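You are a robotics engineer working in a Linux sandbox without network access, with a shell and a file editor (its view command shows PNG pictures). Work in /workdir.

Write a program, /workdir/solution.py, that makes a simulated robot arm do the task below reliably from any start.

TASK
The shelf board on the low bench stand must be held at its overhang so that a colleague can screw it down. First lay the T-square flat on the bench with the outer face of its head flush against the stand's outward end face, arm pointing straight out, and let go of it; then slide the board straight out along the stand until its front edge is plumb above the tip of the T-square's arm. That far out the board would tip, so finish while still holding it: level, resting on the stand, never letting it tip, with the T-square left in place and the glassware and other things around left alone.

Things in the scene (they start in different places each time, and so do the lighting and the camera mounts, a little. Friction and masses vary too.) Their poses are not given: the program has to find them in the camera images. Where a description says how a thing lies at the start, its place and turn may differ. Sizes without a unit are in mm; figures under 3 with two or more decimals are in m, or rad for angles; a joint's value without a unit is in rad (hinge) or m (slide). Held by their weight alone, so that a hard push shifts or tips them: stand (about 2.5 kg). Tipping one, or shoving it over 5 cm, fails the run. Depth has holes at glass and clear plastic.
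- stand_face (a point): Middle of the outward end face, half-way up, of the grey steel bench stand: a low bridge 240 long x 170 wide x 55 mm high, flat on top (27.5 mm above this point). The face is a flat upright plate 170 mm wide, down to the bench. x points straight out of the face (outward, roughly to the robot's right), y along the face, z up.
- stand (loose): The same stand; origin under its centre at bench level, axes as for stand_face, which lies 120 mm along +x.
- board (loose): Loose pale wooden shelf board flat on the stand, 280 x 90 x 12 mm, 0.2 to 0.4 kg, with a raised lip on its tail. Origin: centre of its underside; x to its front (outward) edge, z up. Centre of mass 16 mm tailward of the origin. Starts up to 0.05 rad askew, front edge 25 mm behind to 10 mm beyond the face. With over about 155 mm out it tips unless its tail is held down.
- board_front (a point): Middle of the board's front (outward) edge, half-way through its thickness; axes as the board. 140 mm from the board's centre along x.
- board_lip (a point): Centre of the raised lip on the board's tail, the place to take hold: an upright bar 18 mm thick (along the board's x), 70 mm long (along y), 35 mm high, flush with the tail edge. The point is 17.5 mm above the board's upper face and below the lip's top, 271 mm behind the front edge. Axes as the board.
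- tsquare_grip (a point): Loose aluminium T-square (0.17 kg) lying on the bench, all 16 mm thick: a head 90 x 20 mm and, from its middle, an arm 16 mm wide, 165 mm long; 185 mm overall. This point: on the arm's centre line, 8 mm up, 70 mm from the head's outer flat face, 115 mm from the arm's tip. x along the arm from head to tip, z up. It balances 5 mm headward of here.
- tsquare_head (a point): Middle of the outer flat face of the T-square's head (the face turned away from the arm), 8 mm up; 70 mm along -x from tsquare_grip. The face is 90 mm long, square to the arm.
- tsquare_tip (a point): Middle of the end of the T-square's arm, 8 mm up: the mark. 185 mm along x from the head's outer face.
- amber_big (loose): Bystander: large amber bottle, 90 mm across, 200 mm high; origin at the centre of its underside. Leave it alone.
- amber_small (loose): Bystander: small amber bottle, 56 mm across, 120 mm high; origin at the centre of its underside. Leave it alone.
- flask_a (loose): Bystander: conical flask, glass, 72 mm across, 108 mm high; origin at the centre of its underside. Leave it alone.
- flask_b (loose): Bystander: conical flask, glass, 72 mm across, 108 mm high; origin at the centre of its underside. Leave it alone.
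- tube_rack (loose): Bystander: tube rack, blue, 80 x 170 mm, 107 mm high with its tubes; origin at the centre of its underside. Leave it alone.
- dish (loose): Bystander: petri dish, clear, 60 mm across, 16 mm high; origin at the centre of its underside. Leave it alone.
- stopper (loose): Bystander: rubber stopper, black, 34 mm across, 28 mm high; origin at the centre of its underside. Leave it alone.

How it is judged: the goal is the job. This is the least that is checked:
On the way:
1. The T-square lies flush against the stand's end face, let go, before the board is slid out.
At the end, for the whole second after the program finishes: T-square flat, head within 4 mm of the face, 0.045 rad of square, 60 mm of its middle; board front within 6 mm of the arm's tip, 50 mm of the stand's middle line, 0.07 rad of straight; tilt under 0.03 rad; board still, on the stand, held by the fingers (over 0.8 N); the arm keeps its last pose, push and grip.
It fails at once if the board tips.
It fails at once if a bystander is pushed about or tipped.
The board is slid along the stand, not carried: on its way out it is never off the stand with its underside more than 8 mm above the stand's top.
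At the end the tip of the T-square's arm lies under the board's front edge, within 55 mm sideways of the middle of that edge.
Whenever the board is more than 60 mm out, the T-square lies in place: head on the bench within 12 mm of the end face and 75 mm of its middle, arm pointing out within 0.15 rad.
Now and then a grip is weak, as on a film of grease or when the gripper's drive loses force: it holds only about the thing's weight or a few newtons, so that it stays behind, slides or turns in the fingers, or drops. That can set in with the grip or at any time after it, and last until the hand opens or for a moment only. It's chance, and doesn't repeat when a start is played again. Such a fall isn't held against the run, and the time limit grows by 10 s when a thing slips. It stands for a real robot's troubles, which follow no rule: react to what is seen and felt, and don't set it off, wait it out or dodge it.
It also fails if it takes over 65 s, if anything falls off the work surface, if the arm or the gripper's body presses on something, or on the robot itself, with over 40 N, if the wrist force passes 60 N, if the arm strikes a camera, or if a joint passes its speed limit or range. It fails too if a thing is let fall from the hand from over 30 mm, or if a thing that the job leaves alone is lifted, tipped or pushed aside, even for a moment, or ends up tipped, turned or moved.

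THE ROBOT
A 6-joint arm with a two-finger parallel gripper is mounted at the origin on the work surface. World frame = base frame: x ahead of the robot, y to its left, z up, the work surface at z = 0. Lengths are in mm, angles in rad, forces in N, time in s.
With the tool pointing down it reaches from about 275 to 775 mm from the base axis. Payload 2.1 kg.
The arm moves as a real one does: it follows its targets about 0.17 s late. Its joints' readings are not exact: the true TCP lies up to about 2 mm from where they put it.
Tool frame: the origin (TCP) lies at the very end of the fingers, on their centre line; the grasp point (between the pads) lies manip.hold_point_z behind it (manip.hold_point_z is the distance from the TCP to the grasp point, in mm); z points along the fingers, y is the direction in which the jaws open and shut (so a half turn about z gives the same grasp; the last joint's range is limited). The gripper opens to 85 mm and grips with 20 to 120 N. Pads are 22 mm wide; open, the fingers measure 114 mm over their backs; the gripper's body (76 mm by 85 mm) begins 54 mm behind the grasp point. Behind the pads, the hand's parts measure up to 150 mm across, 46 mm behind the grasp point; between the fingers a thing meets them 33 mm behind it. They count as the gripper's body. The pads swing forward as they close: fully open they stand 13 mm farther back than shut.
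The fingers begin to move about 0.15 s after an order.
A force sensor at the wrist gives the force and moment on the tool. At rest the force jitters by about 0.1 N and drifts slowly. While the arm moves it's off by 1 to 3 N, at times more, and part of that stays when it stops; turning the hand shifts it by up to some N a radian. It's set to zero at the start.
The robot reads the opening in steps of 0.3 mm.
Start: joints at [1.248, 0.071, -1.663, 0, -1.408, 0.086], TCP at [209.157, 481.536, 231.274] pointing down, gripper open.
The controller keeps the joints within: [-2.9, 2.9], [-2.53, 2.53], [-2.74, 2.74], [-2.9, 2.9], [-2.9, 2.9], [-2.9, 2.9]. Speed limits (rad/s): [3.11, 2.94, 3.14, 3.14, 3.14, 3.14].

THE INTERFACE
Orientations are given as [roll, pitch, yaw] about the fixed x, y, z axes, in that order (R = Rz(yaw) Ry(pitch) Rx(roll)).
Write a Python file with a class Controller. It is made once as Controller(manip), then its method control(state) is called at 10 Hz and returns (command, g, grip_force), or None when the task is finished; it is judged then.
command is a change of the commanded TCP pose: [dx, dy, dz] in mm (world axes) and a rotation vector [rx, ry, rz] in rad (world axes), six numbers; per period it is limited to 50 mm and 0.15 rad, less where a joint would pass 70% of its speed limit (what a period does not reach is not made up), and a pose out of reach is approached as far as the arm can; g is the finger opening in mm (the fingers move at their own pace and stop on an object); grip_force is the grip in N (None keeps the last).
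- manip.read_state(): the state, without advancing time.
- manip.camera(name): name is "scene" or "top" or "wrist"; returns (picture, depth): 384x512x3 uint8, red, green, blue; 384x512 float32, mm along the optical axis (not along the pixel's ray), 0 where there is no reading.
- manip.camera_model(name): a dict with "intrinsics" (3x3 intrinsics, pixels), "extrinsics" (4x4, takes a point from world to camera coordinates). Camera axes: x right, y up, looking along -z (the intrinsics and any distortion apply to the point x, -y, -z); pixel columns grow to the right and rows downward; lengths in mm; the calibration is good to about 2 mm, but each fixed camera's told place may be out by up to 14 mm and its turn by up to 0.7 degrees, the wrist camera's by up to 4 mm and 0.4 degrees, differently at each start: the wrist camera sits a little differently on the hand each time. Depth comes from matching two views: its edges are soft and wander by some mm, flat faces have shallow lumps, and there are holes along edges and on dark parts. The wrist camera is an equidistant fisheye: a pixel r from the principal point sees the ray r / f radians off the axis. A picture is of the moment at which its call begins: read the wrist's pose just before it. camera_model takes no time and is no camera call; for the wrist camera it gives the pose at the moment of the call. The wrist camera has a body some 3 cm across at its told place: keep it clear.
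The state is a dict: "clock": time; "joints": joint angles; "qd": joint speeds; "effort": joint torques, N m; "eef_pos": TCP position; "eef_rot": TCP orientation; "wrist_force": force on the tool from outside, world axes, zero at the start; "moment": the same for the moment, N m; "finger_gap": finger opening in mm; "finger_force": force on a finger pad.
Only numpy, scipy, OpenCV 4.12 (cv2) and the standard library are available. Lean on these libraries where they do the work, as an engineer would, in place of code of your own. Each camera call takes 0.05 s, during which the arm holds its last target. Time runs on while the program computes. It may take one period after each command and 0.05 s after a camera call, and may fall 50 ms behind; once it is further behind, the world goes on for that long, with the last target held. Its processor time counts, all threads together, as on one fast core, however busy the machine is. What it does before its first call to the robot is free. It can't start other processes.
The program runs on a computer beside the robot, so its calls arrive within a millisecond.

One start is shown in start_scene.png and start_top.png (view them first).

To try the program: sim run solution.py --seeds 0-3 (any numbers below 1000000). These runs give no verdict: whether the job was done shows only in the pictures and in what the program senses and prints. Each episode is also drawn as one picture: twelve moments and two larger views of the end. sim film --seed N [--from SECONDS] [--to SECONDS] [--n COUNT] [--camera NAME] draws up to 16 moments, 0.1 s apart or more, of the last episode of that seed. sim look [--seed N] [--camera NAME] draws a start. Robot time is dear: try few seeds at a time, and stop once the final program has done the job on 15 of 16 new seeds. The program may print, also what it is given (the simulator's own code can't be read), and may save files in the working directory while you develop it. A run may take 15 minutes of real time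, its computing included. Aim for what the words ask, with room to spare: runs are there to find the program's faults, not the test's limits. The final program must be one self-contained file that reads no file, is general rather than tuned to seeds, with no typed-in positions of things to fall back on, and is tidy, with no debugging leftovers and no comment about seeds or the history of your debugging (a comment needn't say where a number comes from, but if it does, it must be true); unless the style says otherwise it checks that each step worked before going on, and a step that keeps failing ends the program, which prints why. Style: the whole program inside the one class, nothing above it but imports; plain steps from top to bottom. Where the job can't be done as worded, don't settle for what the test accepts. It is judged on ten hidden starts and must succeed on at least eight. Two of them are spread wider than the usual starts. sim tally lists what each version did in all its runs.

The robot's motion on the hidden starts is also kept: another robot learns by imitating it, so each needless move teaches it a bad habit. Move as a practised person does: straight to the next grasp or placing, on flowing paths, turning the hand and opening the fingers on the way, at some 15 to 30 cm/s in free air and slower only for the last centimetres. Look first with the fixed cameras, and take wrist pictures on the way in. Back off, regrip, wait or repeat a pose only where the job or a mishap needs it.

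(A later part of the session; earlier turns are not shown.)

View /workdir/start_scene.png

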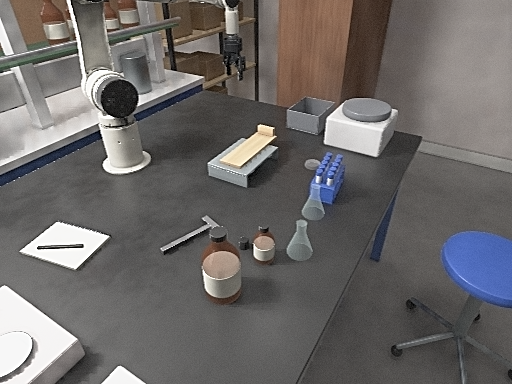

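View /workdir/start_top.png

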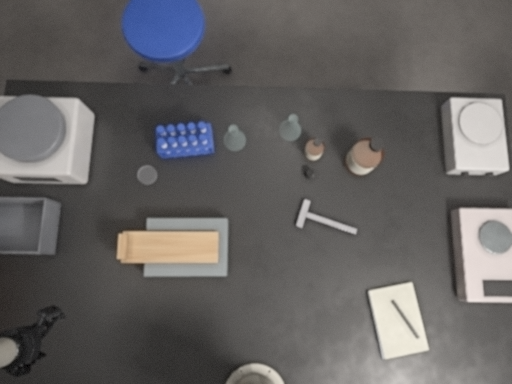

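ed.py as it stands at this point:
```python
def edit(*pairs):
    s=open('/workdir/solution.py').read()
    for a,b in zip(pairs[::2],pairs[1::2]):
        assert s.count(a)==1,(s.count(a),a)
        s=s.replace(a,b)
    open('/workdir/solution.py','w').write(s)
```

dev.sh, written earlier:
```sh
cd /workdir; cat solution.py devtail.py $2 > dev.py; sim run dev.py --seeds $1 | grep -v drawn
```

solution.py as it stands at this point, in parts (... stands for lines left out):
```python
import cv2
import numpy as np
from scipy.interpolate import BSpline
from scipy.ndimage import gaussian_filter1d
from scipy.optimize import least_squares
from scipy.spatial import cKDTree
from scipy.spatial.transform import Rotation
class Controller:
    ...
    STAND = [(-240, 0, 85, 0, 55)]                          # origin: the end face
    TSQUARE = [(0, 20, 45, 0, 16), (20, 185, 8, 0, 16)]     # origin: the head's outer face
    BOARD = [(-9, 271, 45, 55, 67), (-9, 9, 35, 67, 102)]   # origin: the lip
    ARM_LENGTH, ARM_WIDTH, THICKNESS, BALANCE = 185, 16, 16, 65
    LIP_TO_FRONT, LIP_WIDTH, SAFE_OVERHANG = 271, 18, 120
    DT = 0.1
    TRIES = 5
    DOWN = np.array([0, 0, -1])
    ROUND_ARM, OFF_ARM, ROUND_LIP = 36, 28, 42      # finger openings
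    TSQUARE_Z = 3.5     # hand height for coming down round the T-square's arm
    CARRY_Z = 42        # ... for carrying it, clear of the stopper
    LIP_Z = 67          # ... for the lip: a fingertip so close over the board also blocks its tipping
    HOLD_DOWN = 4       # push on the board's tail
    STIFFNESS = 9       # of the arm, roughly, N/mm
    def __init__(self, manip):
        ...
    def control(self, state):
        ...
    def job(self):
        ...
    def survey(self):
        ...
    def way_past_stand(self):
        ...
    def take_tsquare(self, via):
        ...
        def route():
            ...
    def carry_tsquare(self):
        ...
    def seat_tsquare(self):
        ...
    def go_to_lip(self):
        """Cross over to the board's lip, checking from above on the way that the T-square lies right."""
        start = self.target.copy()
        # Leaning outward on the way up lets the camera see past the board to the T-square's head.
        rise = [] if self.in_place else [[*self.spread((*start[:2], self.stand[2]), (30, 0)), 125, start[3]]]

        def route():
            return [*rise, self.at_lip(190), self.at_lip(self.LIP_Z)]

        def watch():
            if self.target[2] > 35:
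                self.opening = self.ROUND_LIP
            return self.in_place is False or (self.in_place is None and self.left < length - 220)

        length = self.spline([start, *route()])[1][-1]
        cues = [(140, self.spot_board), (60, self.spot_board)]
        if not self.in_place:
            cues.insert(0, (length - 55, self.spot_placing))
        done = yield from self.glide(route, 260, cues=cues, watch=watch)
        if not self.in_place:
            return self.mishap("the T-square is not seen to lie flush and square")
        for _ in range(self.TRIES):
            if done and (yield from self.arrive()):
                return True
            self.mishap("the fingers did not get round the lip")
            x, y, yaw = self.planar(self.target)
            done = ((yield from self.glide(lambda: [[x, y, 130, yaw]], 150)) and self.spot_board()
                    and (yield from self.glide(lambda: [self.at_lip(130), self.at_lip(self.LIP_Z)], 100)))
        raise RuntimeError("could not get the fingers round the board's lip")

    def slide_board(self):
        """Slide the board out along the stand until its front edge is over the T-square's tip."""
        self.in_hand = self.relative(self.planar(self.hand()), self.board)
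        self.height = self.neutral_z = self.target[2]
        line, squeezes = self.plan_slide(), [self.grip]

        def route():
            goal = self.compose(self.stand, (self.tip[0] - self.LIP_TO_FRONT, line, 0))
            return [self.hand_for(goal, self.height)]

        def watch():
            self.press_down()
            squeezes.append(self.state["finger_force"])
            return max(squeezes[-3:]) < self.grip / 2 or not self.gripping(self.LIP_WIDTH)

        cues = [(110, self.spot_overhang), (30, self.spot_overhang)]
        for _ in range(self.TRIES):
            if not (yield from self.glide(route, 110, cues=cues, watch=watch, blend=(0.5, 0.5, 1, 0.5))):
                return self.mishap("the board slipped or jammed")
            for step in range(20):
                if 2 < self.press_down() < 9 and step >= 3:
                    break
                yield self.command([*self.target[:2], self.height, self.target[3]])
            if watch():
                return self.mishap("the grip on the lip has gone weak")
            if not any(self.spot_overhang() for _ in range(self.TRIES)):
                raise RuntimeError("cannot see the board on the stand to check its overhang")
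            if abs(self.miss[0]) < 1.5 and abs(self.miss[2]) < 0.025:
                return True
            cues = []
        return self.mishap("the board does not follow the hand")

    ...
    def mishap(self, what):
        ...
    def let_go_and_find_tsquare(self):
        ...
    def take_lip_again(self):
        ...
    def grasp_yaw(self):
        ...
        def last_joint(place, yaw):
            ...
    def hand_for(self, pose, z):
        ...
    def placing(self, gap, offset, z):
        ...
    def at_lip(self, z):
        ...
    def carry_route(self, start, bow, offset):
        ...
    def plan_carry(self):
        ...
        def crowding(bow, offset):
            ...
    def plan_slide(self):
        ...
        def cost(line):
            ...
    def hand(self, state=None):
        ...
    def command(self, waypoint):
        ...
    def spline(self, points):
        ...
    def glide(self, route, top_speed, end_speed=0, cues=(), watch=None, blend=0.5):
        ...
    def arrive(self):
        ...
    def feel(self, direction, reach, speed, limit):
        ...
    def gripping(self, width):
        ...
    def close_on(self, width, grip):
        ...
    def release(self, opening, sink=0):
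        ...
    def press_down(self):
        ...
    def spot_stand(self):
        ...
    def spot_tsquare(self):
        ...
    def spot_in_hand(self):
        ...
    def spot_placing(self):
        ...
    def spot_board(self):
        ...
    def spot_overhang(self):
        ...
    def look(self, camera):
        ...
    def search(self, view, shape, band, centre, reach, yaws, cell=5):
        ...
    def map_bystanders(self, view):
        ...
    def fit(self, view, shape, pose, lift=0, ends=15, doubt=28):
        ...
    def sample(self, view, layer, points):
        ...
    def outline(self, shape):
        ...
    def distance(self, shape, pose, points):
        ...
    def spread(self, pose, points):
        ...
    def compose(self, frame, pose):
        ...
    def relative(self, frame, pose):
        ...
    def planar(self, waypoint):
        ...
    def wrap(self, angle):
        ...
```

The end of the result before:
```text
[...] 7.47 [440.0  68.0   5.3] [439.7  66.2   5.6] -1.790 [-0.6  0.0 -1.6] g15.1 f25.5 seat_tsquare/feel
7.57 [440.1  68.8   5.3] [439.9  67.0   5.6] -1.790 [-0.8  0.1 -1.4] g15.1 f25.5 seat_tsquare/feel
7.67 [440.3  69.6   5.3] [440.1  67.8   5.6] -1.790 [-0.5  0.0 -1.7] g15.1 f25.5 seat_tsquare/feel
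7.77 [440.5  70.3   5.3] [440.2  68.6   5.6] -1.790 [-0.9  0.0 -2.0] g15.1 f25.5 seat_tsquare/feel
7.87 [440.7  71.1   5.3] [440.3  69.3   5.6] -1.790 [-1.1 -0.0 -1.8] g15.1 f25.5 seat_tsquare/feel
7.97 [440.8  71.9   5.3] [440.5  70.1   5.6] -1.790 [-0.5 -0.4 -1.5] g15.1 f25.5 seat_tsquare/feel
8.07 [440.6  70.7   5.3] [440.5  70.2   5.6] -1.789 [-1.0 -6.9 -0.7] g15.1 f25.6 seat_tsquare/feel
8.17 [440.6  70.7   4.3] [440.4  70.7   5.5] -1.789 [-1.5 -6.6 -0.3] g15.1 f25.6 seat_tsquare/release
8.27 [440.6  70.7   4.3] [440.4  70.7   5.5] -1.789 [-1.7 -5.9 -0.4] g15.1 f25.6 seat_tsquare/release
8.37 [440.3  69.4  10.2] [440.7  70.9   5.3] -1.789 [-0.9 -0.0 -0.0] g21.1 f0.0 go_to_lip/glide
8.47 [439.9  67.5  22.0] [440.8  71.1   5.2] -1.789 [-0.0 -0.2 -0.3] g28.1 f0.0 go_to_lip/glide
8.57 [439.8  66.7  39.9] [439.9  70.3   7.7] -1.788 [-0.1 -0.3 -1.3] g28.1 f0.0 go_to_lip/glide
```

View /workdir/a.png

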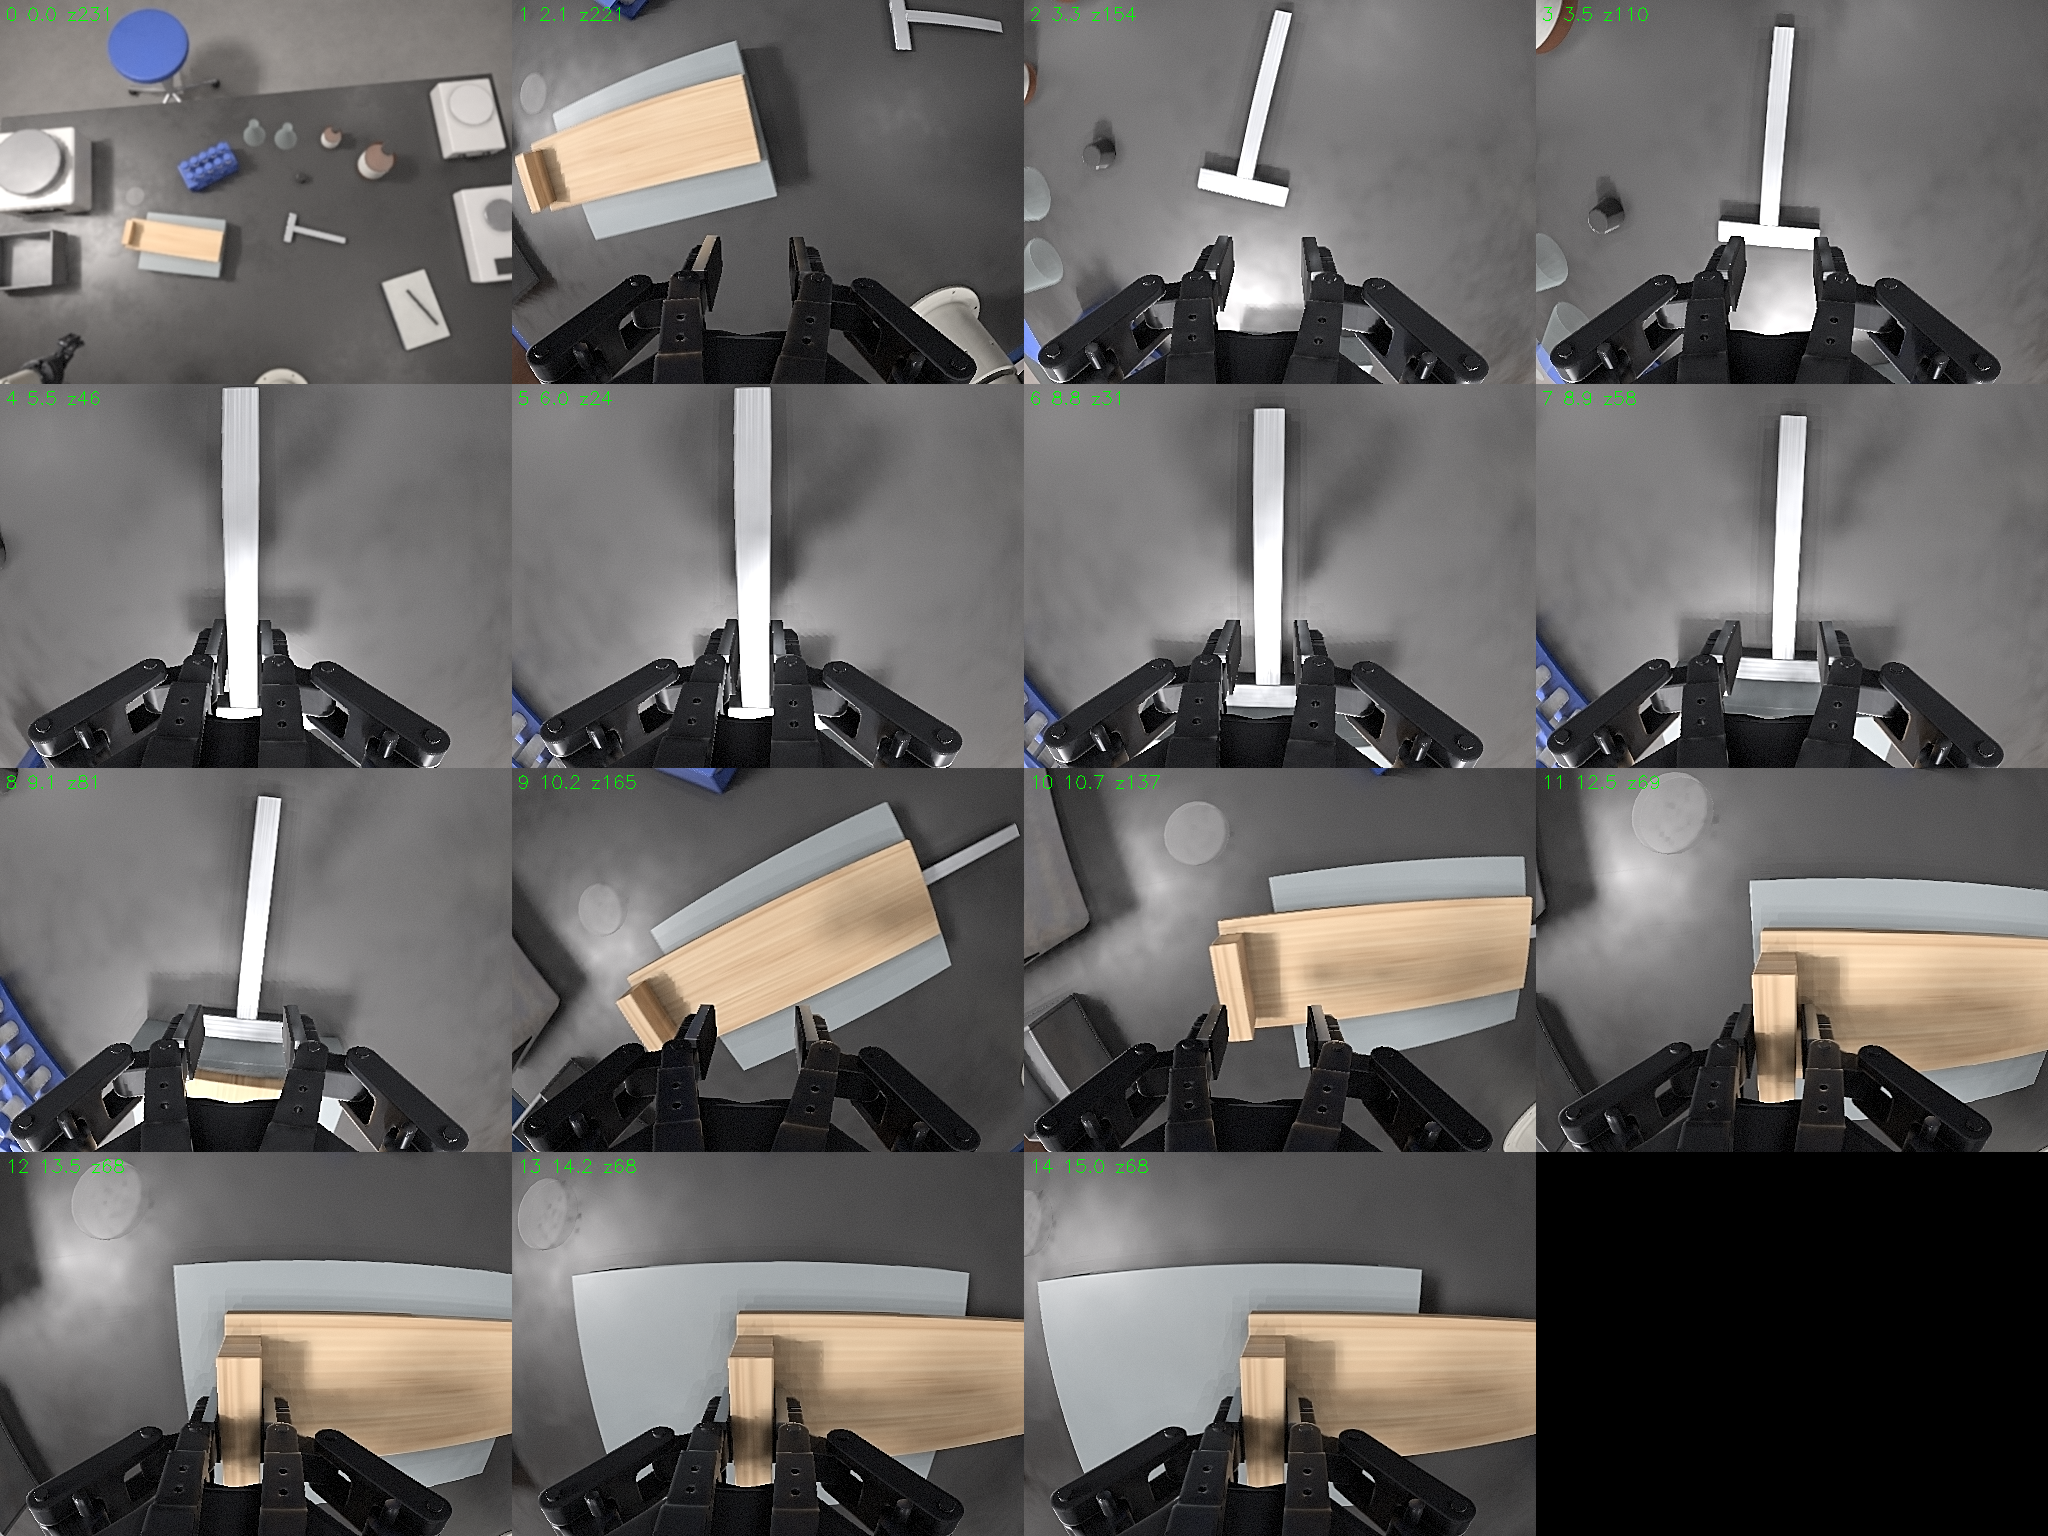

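```bash
cd /workdir; python3 - <<'E'
from ed import edit
s=open('solution.py').read()
def cut(a,b): return s[s.index(a):s.index(b)]
edit(
'''self.left < length - 220)''','''self.left < check_at - 130)''',
'''        length = self.spline([start, *route()])[1][-1]
''','''        # With the camera on the tip's side of the hand, the face comes out from behind the fingers later.
        camera_over_head = abs(self.in_hand[2]) > np.pi / 2
        check_at = self.spline([start, *route()])[1][-1] - (55 if camera_over_head else 165)
''',
'(length - 55, self.spot_placing)','(check_at, self.spot_placing)',
'line, squeezes = self.plan_slide(), [self.grip]','line, squeezes, pushes = self.plan_slide(), [self.grip], []',
'''            self.press_down()
            squeezes''','''            pushes.append(self.press_down())
            squeezes''',
'< self.grip / 2 or','< 0.75 * self.grip or',
cut('                if 2 < self.press_down()','            if not any(self.spot_overhang'),
'''                if watch():
                    return self.mishap("the grip on the lip has gone weak")
                if step >= 3 and all(2 < push < 10 for push in pushes[-3:]):
                    break
                yield self.command([*self.target[:2], self.height, self.target[3]])
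''',
)
E
bash dev.sh 2 flip.py; bash dev.sh 3 drop.py;  sim run solution.py --seeds 100-107 | grep -v "printed"
```

```text
seed 2: ran (15.24 s, 0.14 s of it while the program computed)
  peaks (forces smoothed over 0.04 s; joint_speed as a share of its limit): {'wrist_N': 8.53, 'joint_speed': 0.21}
  printed:
    Done: T-square's tip 185.5 mm out, board's edge -0.0 mm from it and +0.002 rad from straight, tail pushed down with 7.2 N.
    /workdir/log/r44.pkl tip [185.48  -2.66   0.  ] miss [-0.02 18.87  0.  ] F [0.8  2.81 7.19] h 67.7 plan (0, 0) sag 4.829
1 run
seed 3: ran (19.98 s, 0.23 s of it while the program computed)
  peaks (forces smoothed over 0.04 s; joint_speed as a share of its limit): {'wrist_N': 7.34, 'joint_speed': 0.42}
  printed:
    5.6 s: the T-square slipped or bumped on the way
    16.0 s: the board slipped or jammed
    Done: T-square's tip 184.9 mm out, board's edge -0.4 mm from it and -0.003 rad from straight, tail pushed down with 6.1 N.
    /workdir/log/r45.pkl tip [184.87   0.05  -0.  ] miss [-0.37  1.13 -0.  ] F [0.26 2.27 6.13] h 67.5 plan (0, 0) sag 4.905
1 run
seed 100: ran (13.62 s, 0.17 s of it while the program computed)
  peaks (forces smoothed over 0.04 s; joint_speed as a share of its limit): {'wrist_N': 7.19, 'joint_speed': 0.4}
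    Done: T-square's tip 184.9 mm out, board's edge +0.0 mm from it and +0.003 rad from straight, tail pushed down with 7.3 N.
seed 101: ran (14.42 s, 0.22 s of it while the program computed)
  peaks (forces smoothed over 0.04 s; joint_speed as a share of its limit): {'wrist_N': 6.15, 'joint_speed': 0.4}
    Done: T-square's tip 184.5 mm out, board's edge -0.5 mm from it and +0.000 rad from straight, tail pushed down with 6.5 N.
seed 102: ran (14.1 s, 0.2 s of it while the program computed)
  peaks (forces smoothed over 0.04 s; joint_speed as a share of its limit): {'wrist_N': 7.49, 'joint_speed': 0.41}
    Done: T-square's tip 184.5 mm out, board's edge -1.1 mm from it and -0.001 rad from straight, tail pushed down with 7.7 N.
seed 103: ran (14.58 s, 0.18 s of it while the program computed)
  peaks (forces smoothed over 0.04 s; joint_speed as a share of its limit): {'wrist_N': 6.86, 'joint_speed': 0.42}
    Done: T-square's tip 184.6 mm out, board's edge -0.2 mm from it and -0.001 rad from straight, tail pushed down with 6.0 N.
seed 104: ran (14.57 s, 0.17 s of it while the program computed)
  peaks (forces smoothed over 0.04 s; joint_speed as a share of its limit): {'wrist_N': 8.0, 'joint_speed': 0.39}
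    Done: T-square's tip 184.5 mm out, board's edge -1.0 mm from it and +0.001 rad from straight, tail pushed down with 3.4 N.
seed 105: ran (15.47 s, 0.17 s of it while the program computed)
  peaks (forces smoothed over 0.04 s; joint_speed as a share of its limit): {'wrist_N': 8.15, 'joint_speed': 0.4}
    Done: T-square's tip 184.6 mm out, board's edge -0.6 mm from it and -0.001 rad from straight, tail pushed down with 7.3 N.
seed 106: ran (14.77 s, 0.17 s of it while the program computed)
  peaks (forces smoothed over 0.04 s; joint_speed as a share of its limit): {'wrist_N': 6.46, 'joint_speed': 0.42}
    Done: T-square's tip 185.1 mm out, board's edge -0.2 mm from it and -0.000 rad from straight, tail pushed down with 6.1 N.
seed 107: ran (14.68 s, 0.18 s of it while the program computed)
  peaks (forces smoothed over 0.04 s; joint_speed as a share of its limit): {'wrist_N': 7.51, 'joint_speed': 0.42}
    Done: T-square's tip 184.6 mm out, board's edge -0.2 mm from it and +0.001 rad from straight, tail pushed down with 7.3 N.
seed 100 drawn, picture: /workdir/pics/film_66_100.png
seed 101 drawn, picture: /workdir/pics/film_66_101.png
seed 102 drawn, picture: /workdir/pics/film_66_102.png
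seed 103 drawn, picture: /workdir/pics/film_66_103.png
seed 104 drawn, picture: /workdir/pics/film_66_104.png
seed 105 drawn, picture: /workdir/pics/film_66_105.png
seed 106 drawn, picture: /workdir/pics/film_66_106.png
seed 107 drawn, picture: /workdir/pics/film_66_107.png
8 run
```

```bash
cd /workdir; sim run solution.py --seeds 108-115 | grep -v -e printed -e drawn; python3 - <<'E'
import cv2,glob,numpy as np
ims=[]
for s in range(100,116):
    im=cv2.imread(glob.glob(f'pics/film_*_{s}.png')[0])
    a=im[45:190,60:260];b=im[495:640,960:1160];t=im[675+90:675+330,600+80:600+500]
    x=np.hstack([np.vstack([a,b]),cv2.resize(t,(300*1,290))]);cv2.putText(x,str(s),(205,20),0,.6,(0,255,0));ims.append(x)
cv2.imwrite('a.png',np.vstack([np.hstack(ims[i:i+4]) for i in range(0,16,4)]))
E
```

View /workdir/a.png

```text
seed 108: ran (14.09 s, 0.19 s of it while the program computed)
  peaks (forces smoothed over 0.04 s; joint_speed as a share of its limit): {'wrist_N': 7.55, 'joint_speed': 0.44}
    Done: T-square's tip 184.6 mm out, board's edge -0.2 mm from it and -0.002 rad from straight, tail pushed down with 7.2 N.
seed 109: ran (13.98 s, 0.18 s of it while the program computed)
  peaks (forces smoothed over 0.04 s; joint_speed as a share of its limit): {'wrist_N': 5.91, 'joint_speed': 0.42}
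    Done: T-square's tip 184.7 mm out, board's edge -0.3 mm from it and +0.004 rad from straight, tail pushed down with 3.6 N.
seed 110: ran (13.8 s, 0.2 s of it while the program computed)
  peaks (forces smoothed over 0.04 s; joint_speed as a share of its limit): {'wrist_N': 7.06, 'joint_speed': 0.4}
    Done: T-square's tip 184.8 mm out, board's edge -0.2 mm from it and -0.001 rad from straight, tail pushed down with 6.2 N.
seed 111: ran (14.89 s, 0.19 s of it while the program computed)
  peaks (forces smoothed over 0.04 s; joint_speed as a share of its limit): {'wrist_N': 6.11, 'joint_speed': 0.42}
    Done: T-square's tip 184.7 mm out, board's edge -0.3 mm from it and -0.001 rad from straight, tail pushed down with 6.0 N.
seed 112: ran (14.16 s, 0.16 s of it while the program computed)
  peaks (forces smoothed over 0.04 s; joint_speed as a share of its limit): {'wrist_N': 7.66, 'joint_speed': 0.4}
    Done: T-square's tip 184.9 mm out, board's edge -0.5 mm from it and -0.002 rad from straight, tail pushed down with 7.8 N.
seed 113: ran (16.27 s, 0.17 s of it while the program computed)
  peaks (forces smoothed over 0.04 s; joint_speed as a share of its limit): {'wrist_N': 6.15, 'joint_speed': 0.42}
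    12.7 s: the board slipped or jammed
    Done: T-square's tip 184.4 mm out, board's edge -0.4 mm from it and +0.001 rad from straight, tail pushed down with 6.1 N.
seed 114: ran (14.67 s, 0.17 s of it while the program computed)
  peaks (forces smoothed over 0.04 s; joint_speed as a share of its limit): {'wrist_N': 6.83, 'joint_speed': 0.43}
    Done: T-square's tip 185.1 mm out, board's edge -0.5 mm from it and -0.001 rad from straight, tail pushed down with 6.7 N.
seed 115: ran (14.87 s, 0.17 s of it while the program computed)
  peaks (forces smoothed over 0.04 s; joint_speed as a share of its limit): {'wrist_N': 7.16, 'joint_speed': 0.4}
    Done: T-square's tip 184.5 mm out, board's edge +0.0 mm from it and +0.001 rad from straight, tail pushed down with 6.6 N.
8 run
```

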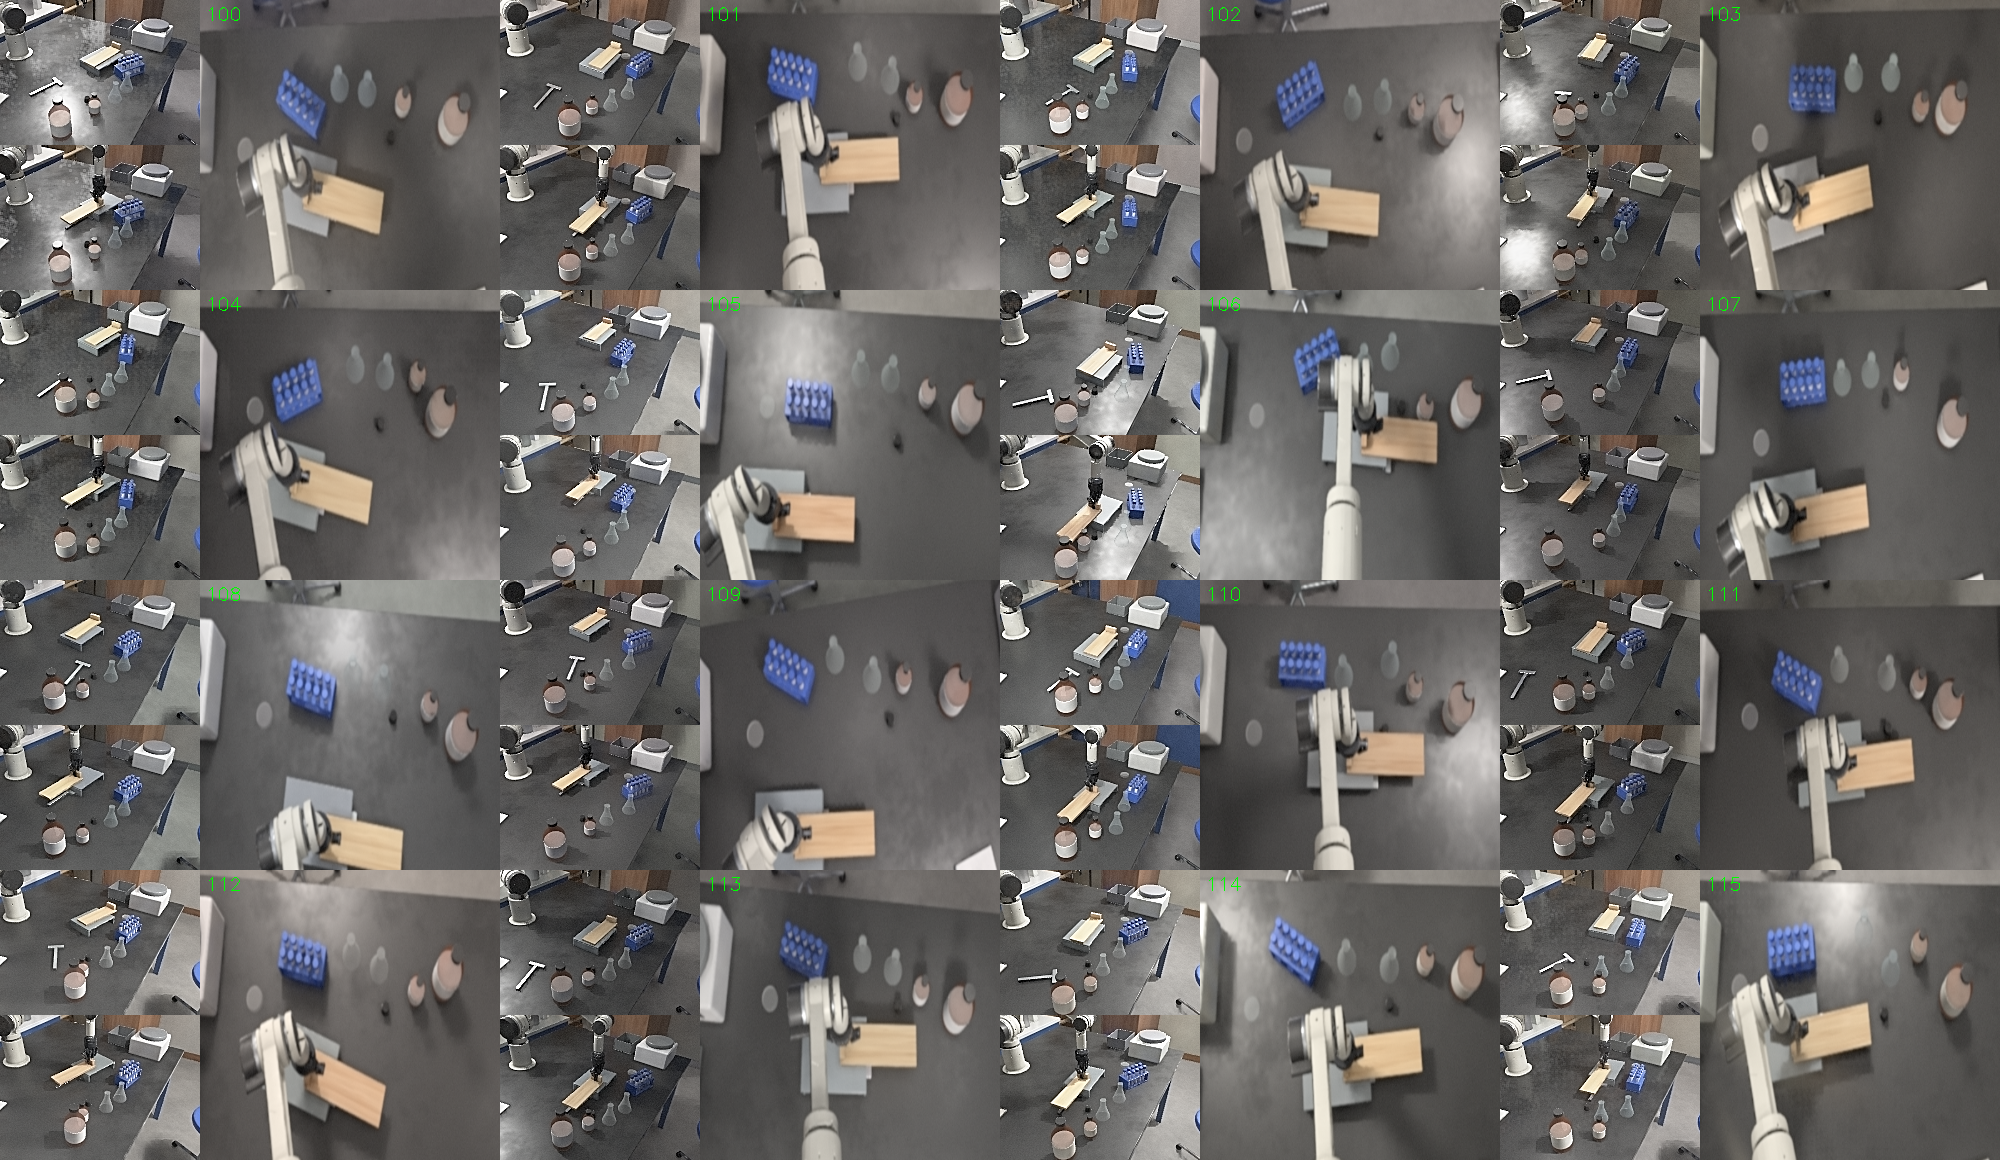

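```bash
cd /workdir; sim film --seed 106 --from 5.5 --to 14.7 --n 12 --camera wrist; cp pics/$(ls -t pics|head -1) a.png; sim film --seed 113 --from 11.5 --to 16 --n 12 --camera scene; cp pics/$(ls -t pics|head -1) b.png; sim tally | tail -8; sed -n 322,470p solution.py; grep -n -i -E "seed|debug|open\(" solution.py
```

View /workdir/a.png

View /workdir/b.png

```text
picture: /workdir/pics/part_0_106.png
picture: /workdir/pics/part_1_113.png
version 10, dev.py: 6 runs, on seeds 6,10-14; peak wrist force 12 N, highest fall 0 mm, largest shift of a thing to be left alone 0 mm
version 11, dev.py: 6 runs, on seeds 10,15-19; peak wrist force 8 N, highest fall 0 mm, largest shift of a thing to be left alone 0 mm
version 12, dev.py: 1 runs, on seeds 2; peak wrist force 9 N, highest fall 0 mm, largest shift of a thing to be left alone 0 mm
version 13, dev.py: 1 runs, on seeds 6; peak wrist force 7 N, highest fall 25 mm, largest shift of a thing to be left alone 0 mm
version 14, dev.py: 2 runs, on seeds 20-21; peak wrist force 8 N, highest fall 0 mm, largest shift of a thing to be left alone 0 mm
version 15, dev.py: 1 runs, on seeds 2; peak wrist force 8 N, highest fall 0 mm, largest shift of a thing to be left alone 0 mm
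version 16, dev.py: 1 runs, on seeds 3; peak wrist force 7 N, highest fall 20 mm, largest shift of a thing to be left alone 0 mm
version 17, solution.py as it stands: 16 runs, on seeds 100-115; peak wrist force 8 N, highest fall 0 mm, largest shift of a thing to be left alone 0 mm
            return 4 * max(16 - room, 0) + astray + abs(line - start[1]) / 4

        return min((line for line in range(-42, 43, 2) if abs(line - self.tip[1]) < 45), key=cost)

    # ------------------------------------------------------------------ moving and feeling

    def hand(self, state=None):
        state = state or self.state
        return np.array([*state["eef_pos"], state["eef_rot"][2]])

    def command(self, waypoint):
        change = np.array(waypoint) - self.target
        self.target = self.target + change
        return [*change[:3], 0, 0, change[3]], self.opening, self.grip

    def spline(self, points):
        """A smooth curve guided by the waypoints, and the distance along it (a radian counts 130 mm)."""
        degree = min(2, len(points) - 1)
        knots = np.r_[[0] * degree, np.linspace(0, 1, len(points) - degree + 1), [1] * degree]
        curve = BSpline(knots, np.array(points), degree)(np.linspace(0, 1, 201))
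        return curve, np.r_[0, np.cumsum(np.linalg.norm(np.diff(curve, axis=0) * [1, 1, 1, 130], axis=1))]

    def glide(self, route, top_speed, end_speed=0, cues=(), watch=None, blend=0.5):
        """Follow route(), which may shift as pictures come in. False if stopped or bumped.

        A cue (distance to go, look) is tried from that distance on until the look succeeds.
        watch() runs every period and stops the move by returning True.
        """
        points = np.array([self.target, *route()], float)
        cues, gone, self.left = list(cues), 0, np.inf
        while self.left > 0:
            due = next((cue for cue in reversed(cues) if self.left < cue[0]), None)
            if due and due[1]():
                cues = cues[cues.index(due) + 1:]
            bumped = gone > 0 and np.linalg.norm(self.state["wrist_force"]) > 25
            if bumped or (watch and watch()):
                self.speed = 0
                yield self.command(self.hand() if bumped else self.target)
                return False
            points[1:] += np.multiply(blend, route() - points[1:])
            curve, along = self.spline(points)
            braking = np.sqrt(end_speed ** 2 + 700 * max(along[-1] - gone, 0) + 15 ** 2) - 12
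            self.speed = min(top_speed, self.speed + 60, braking)
            gone += self.speed * self.DT
            self.left = along[-1] - gone
            yield self.command([np.interp(gone, along, axis) for axis in curve.T])
        self.speed = end_speed
        return True

    def arrive(self):
        """Wait for the arm, which lags, to be all but at its target."""
        for _ in range(10):
            if np.linalg.norm((self.hand() - self.target)[:3]) < 4:
                self.rest_force = self.state["wrist_force"]
                return True
            yield self.command(self.target)
        self.target = self.hand()
        return False

    def feel(self, direction, reach, speed, limit):
        """Creep along a direction until something pushes back; stay touching it. False if nothing does."""
        start, force = self.target.copy(), self.state["wrist_force"]
        self.speed = 0
        for step in range(1, int(reach / (speed * self.DT)) + 3):
            yield self.command(start + np.r_[direction, 0] * min(reach, step * speed * self.DT))
            if (force - self.state["wrist_force"]) @ direction > limit:
                lead = (self.target - self.hand())[:3] @ direction
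                yield self.command(self.target - np.r_[direction, 0] * max(lead - 0.5, 0))
                return True
        return False

    def gripping(self, width):
        return abs(self.state["finger_gap"] - width) < 4

    def close_on(self, width, grip):
        self.opening, self.grip = 0, grip
        yield self.command(self.target)
        # The arm halts a little above its target; give up the rest, or the grip would press the thing down.
        yield self.command(self.target + [0, 0, np.clip(self.hand()[2] - self.target[2], 0, 1.3), 0])
        for _ in range(8):
            yield self.command(self.target)
            if self.gripping(width) and self.state["finger_force"] > grip / 2:
                return True
        return self.mishap("the fingers have no firm hold")

    def release(self, opening, sink=0):
        self.opening = opening
        end = self.target - [0, 0, sink, 0]
        for _ in range(10):
            yield self.command(end)
            if self.state["finger_gap"] > 20.5 and self.state["finger_force"] < 1:
                return
        raise RuntimeError("the fingers do not open")

    def press_down(self):
        """Trim the hand's height to bear lightly on the board's tail, once that is over the stand."""
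        lip = self.relative(self.stand, self.planar(self.hand()))[0]
        wanted = self.HOLD_DOWN * np.clip((lip - self.STAND[0][0] + 10) / 30, 0, 1)
        push = (self.state["wrist_force"] - self.rest_force)[2]
        self.neutral_z = np.clip(self.neutral_z + np.clip(0.01 * (push - wanted), -0.3, 0.3),
                                 self.LIP_Z - 5, self.LIP_Z + 4)
        self.height = self.neutral_z - wanted / self.STIFFNESS
        return push

    # ------------------------------------------------------------------ wrist pictures on the way

    def spot_stand(self):
        """Fix the stand, and move the other things with it: the top camera's error is common to them all."""
        view = self.look("wrist")
        stand = self.fit(view, self.STAND, self.stand, doubt=40)
        if stand is None:
            return False
        self.tsquare[:2] += stand[:2] - self.stand[:2]
        self.board[:2] += stand[:2] - self.stand[:2]
        self.stand = stand
        board = self.fit(view, self.BOARD, self.board)
        if board is not None:
            self.board = board
        return True

    def spot_tsquare(self):
        tsquare = self.fit(self.look("wrist"), self.TSQUARE, self.tsquare)
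        if tsquare is not None:
            self.tsquare = tsquare
        return tsquare is not None

    def spot_in_hand(self):
        """See how the T-square sits in the fingers, sunk or pitched, and the face if that is in view."""
        view = self.look("wrist")
        hand = self.planar(view["hand"])
        expected = self.compose(hand, self.in_hand)
        points = view["points"][::2, ::2]
        points = points[(points[..., 2] > 6) & (points[..., 2] < view["hand"][2] + 35)]
        along = self.spread((0, 0, -expected[2]), points[:, :2] - expected[:2])[:, 0]
        on_top = (self.distance(self.TSQUARE, expected, points[:, :2]) < -4) & (abs(along - self.BALANCE) > 20)
        self.slipped = on_top.sum() < 50
        if self.slipped:
            return True
        along, top = along[on_top], points[on_top, 2]
        head, pitch = least_squares(lambda line: line[0] + line[1] * along - top, [np.median(top), 0],
                                    loss="cauchy", x_scale=[1, 0.01]).x
        lowest = min(head, head + pitch * self.ARM_LENGTH) - self.THICKNESS
        lift = head + pitch * self.BALANCE - self.THICKNESS
        self.touchdown_z = max(self.TSQUARE_Z, view["hand"][2] - lowest)
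        tsquare = self.fit(view, self.TSQUARE, expected, lift=lift, ends=0)
        self.slipped = tsquare is None or abs(pitch) > 0.035
        if not self.slipped:
            self.in_hand = self.relative(hand, tsquare)
        stand = self.fit(view, self.STAND, self.stand)
```

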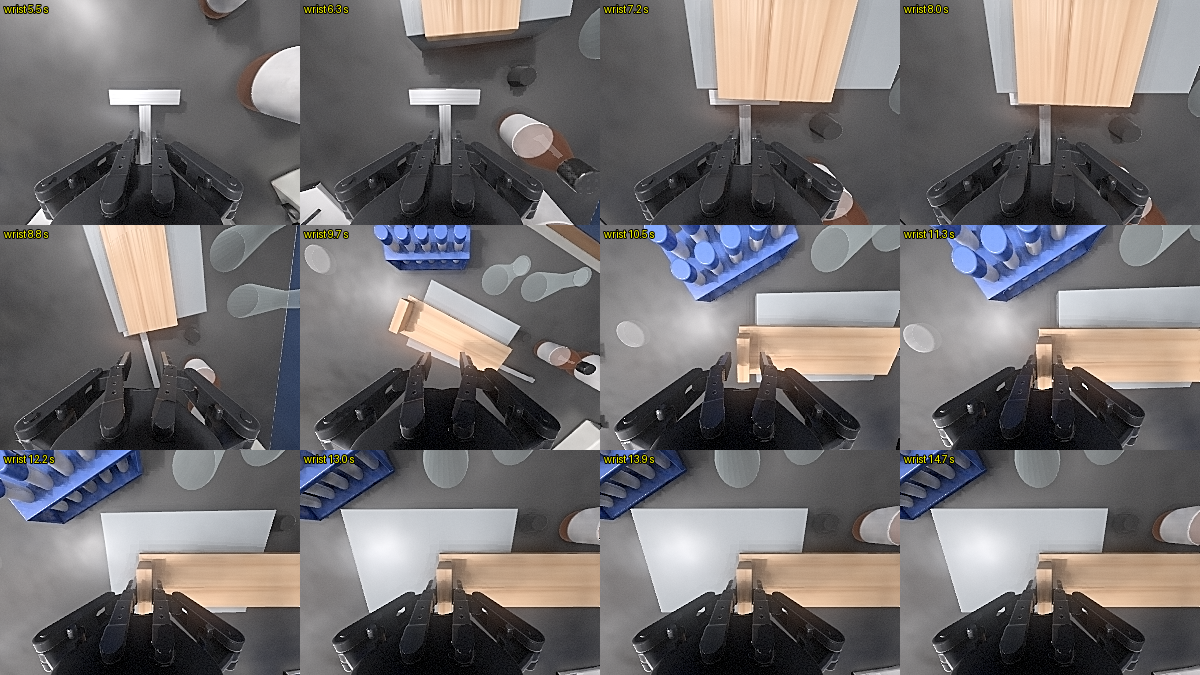

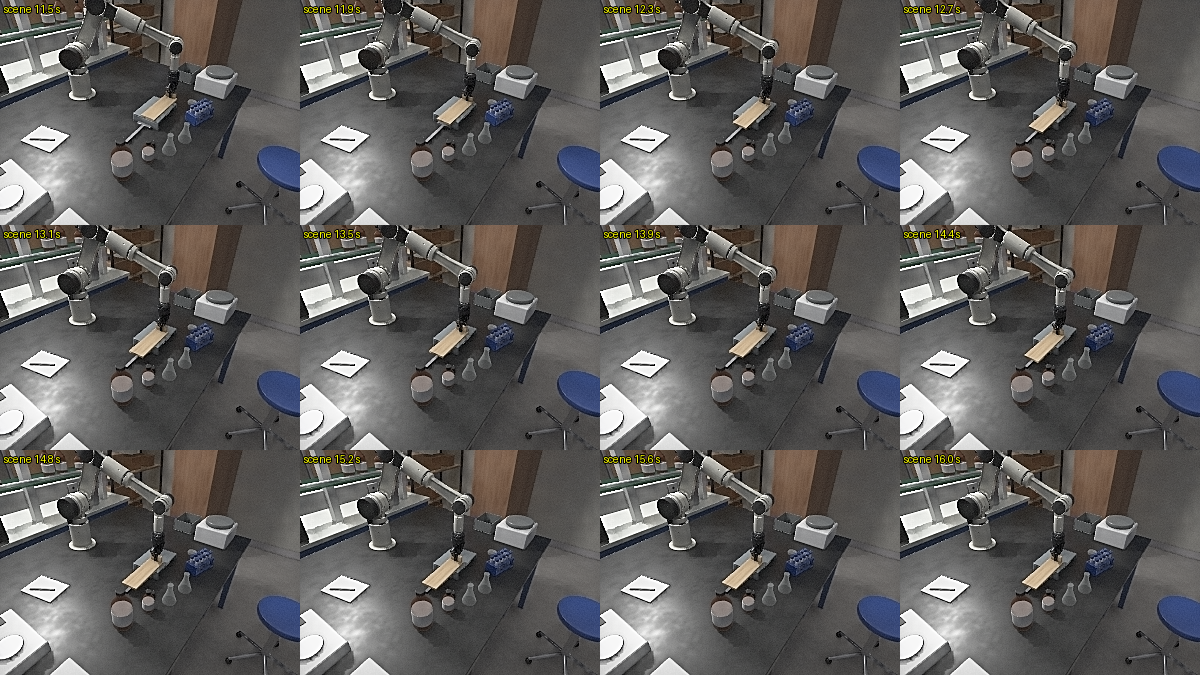

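```bash
cd /workdir; sim tally; rm -rf data log __pycache__ a.png b.png c.png cap.py v*.py per*.py hov.py dev* ed.py show.py stat.py_ hold.py flip.py drop.py touch.py; ls
```

```text
versions 1-5: 28 runs
version 6, dev.py: 3 runs, on seeds 0-2; peak wrist force 13 N, highest fall 0 mm, largest shift of a thing to be left alone 0 mm
version 7, dev.py: 6 runs, on seeds 4-9; peak wrist force 22 N, highest fall 0 mm, largest shift of a thing to be left alone 0 mm
version 8, dev.py: 2 runs, on seeds 0,5; peak wrist force 20 N, highest fall 0 mm, largest shift of a thing to be left alone 0 mm
version 9, dev.py: 1 runs, on seeds 3; peak wrist force 19 N, highest fall 15 mm, largest shift of a thing to be left alone 0 mm
version 10, dev.py: 6 runs, on seeds 6,10-14; peak wrist force 12 N, highest fall 0 mm, largest shift of a thing to be left alone 0 mm
version 11, dev.py: 6 runs, on seeds 10,15-19; peak wrist force 8 N, highest fall 0 mm, largest shift of a thing to be left alone 0 mm
version 12, dev.py: 1 runs, on seeds 2; peak wrist force 9 N, highest fall 0 mm, largest shift of a thing to be left alone 0 mm
version 13, dev.py: 1 runs, on seeds 6; peak wrist force 7 N, highest fall 25 mm, largest shift of a thing to be left alone 0 mm
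version 14, dev.py: 2 runs, on seeds 20-21; peak wrist force 8 N, highest fall 0 mm, largest shift of a thing to be left alone 0 mm
version 15, dev.py: 1 runs, on seeds 2; peak wrist force 8 N, highest fall 0 mm, largest shift of a thing to be left alone 0 mm
version 16, dev.py: 1 runs, on seeds 3; peak wrist force 7 N, highest fall 20 mm, largest shift of a thing to be left alone 0 mm
version 17, solution.py as it stands: 16 runs, on seeds 100-115; peak wrist force 8 N, highest fall 0 mm, largest shift of a thing to be left alone 0 mm
pics
solution.py
start_scene.png
start_top.png
```

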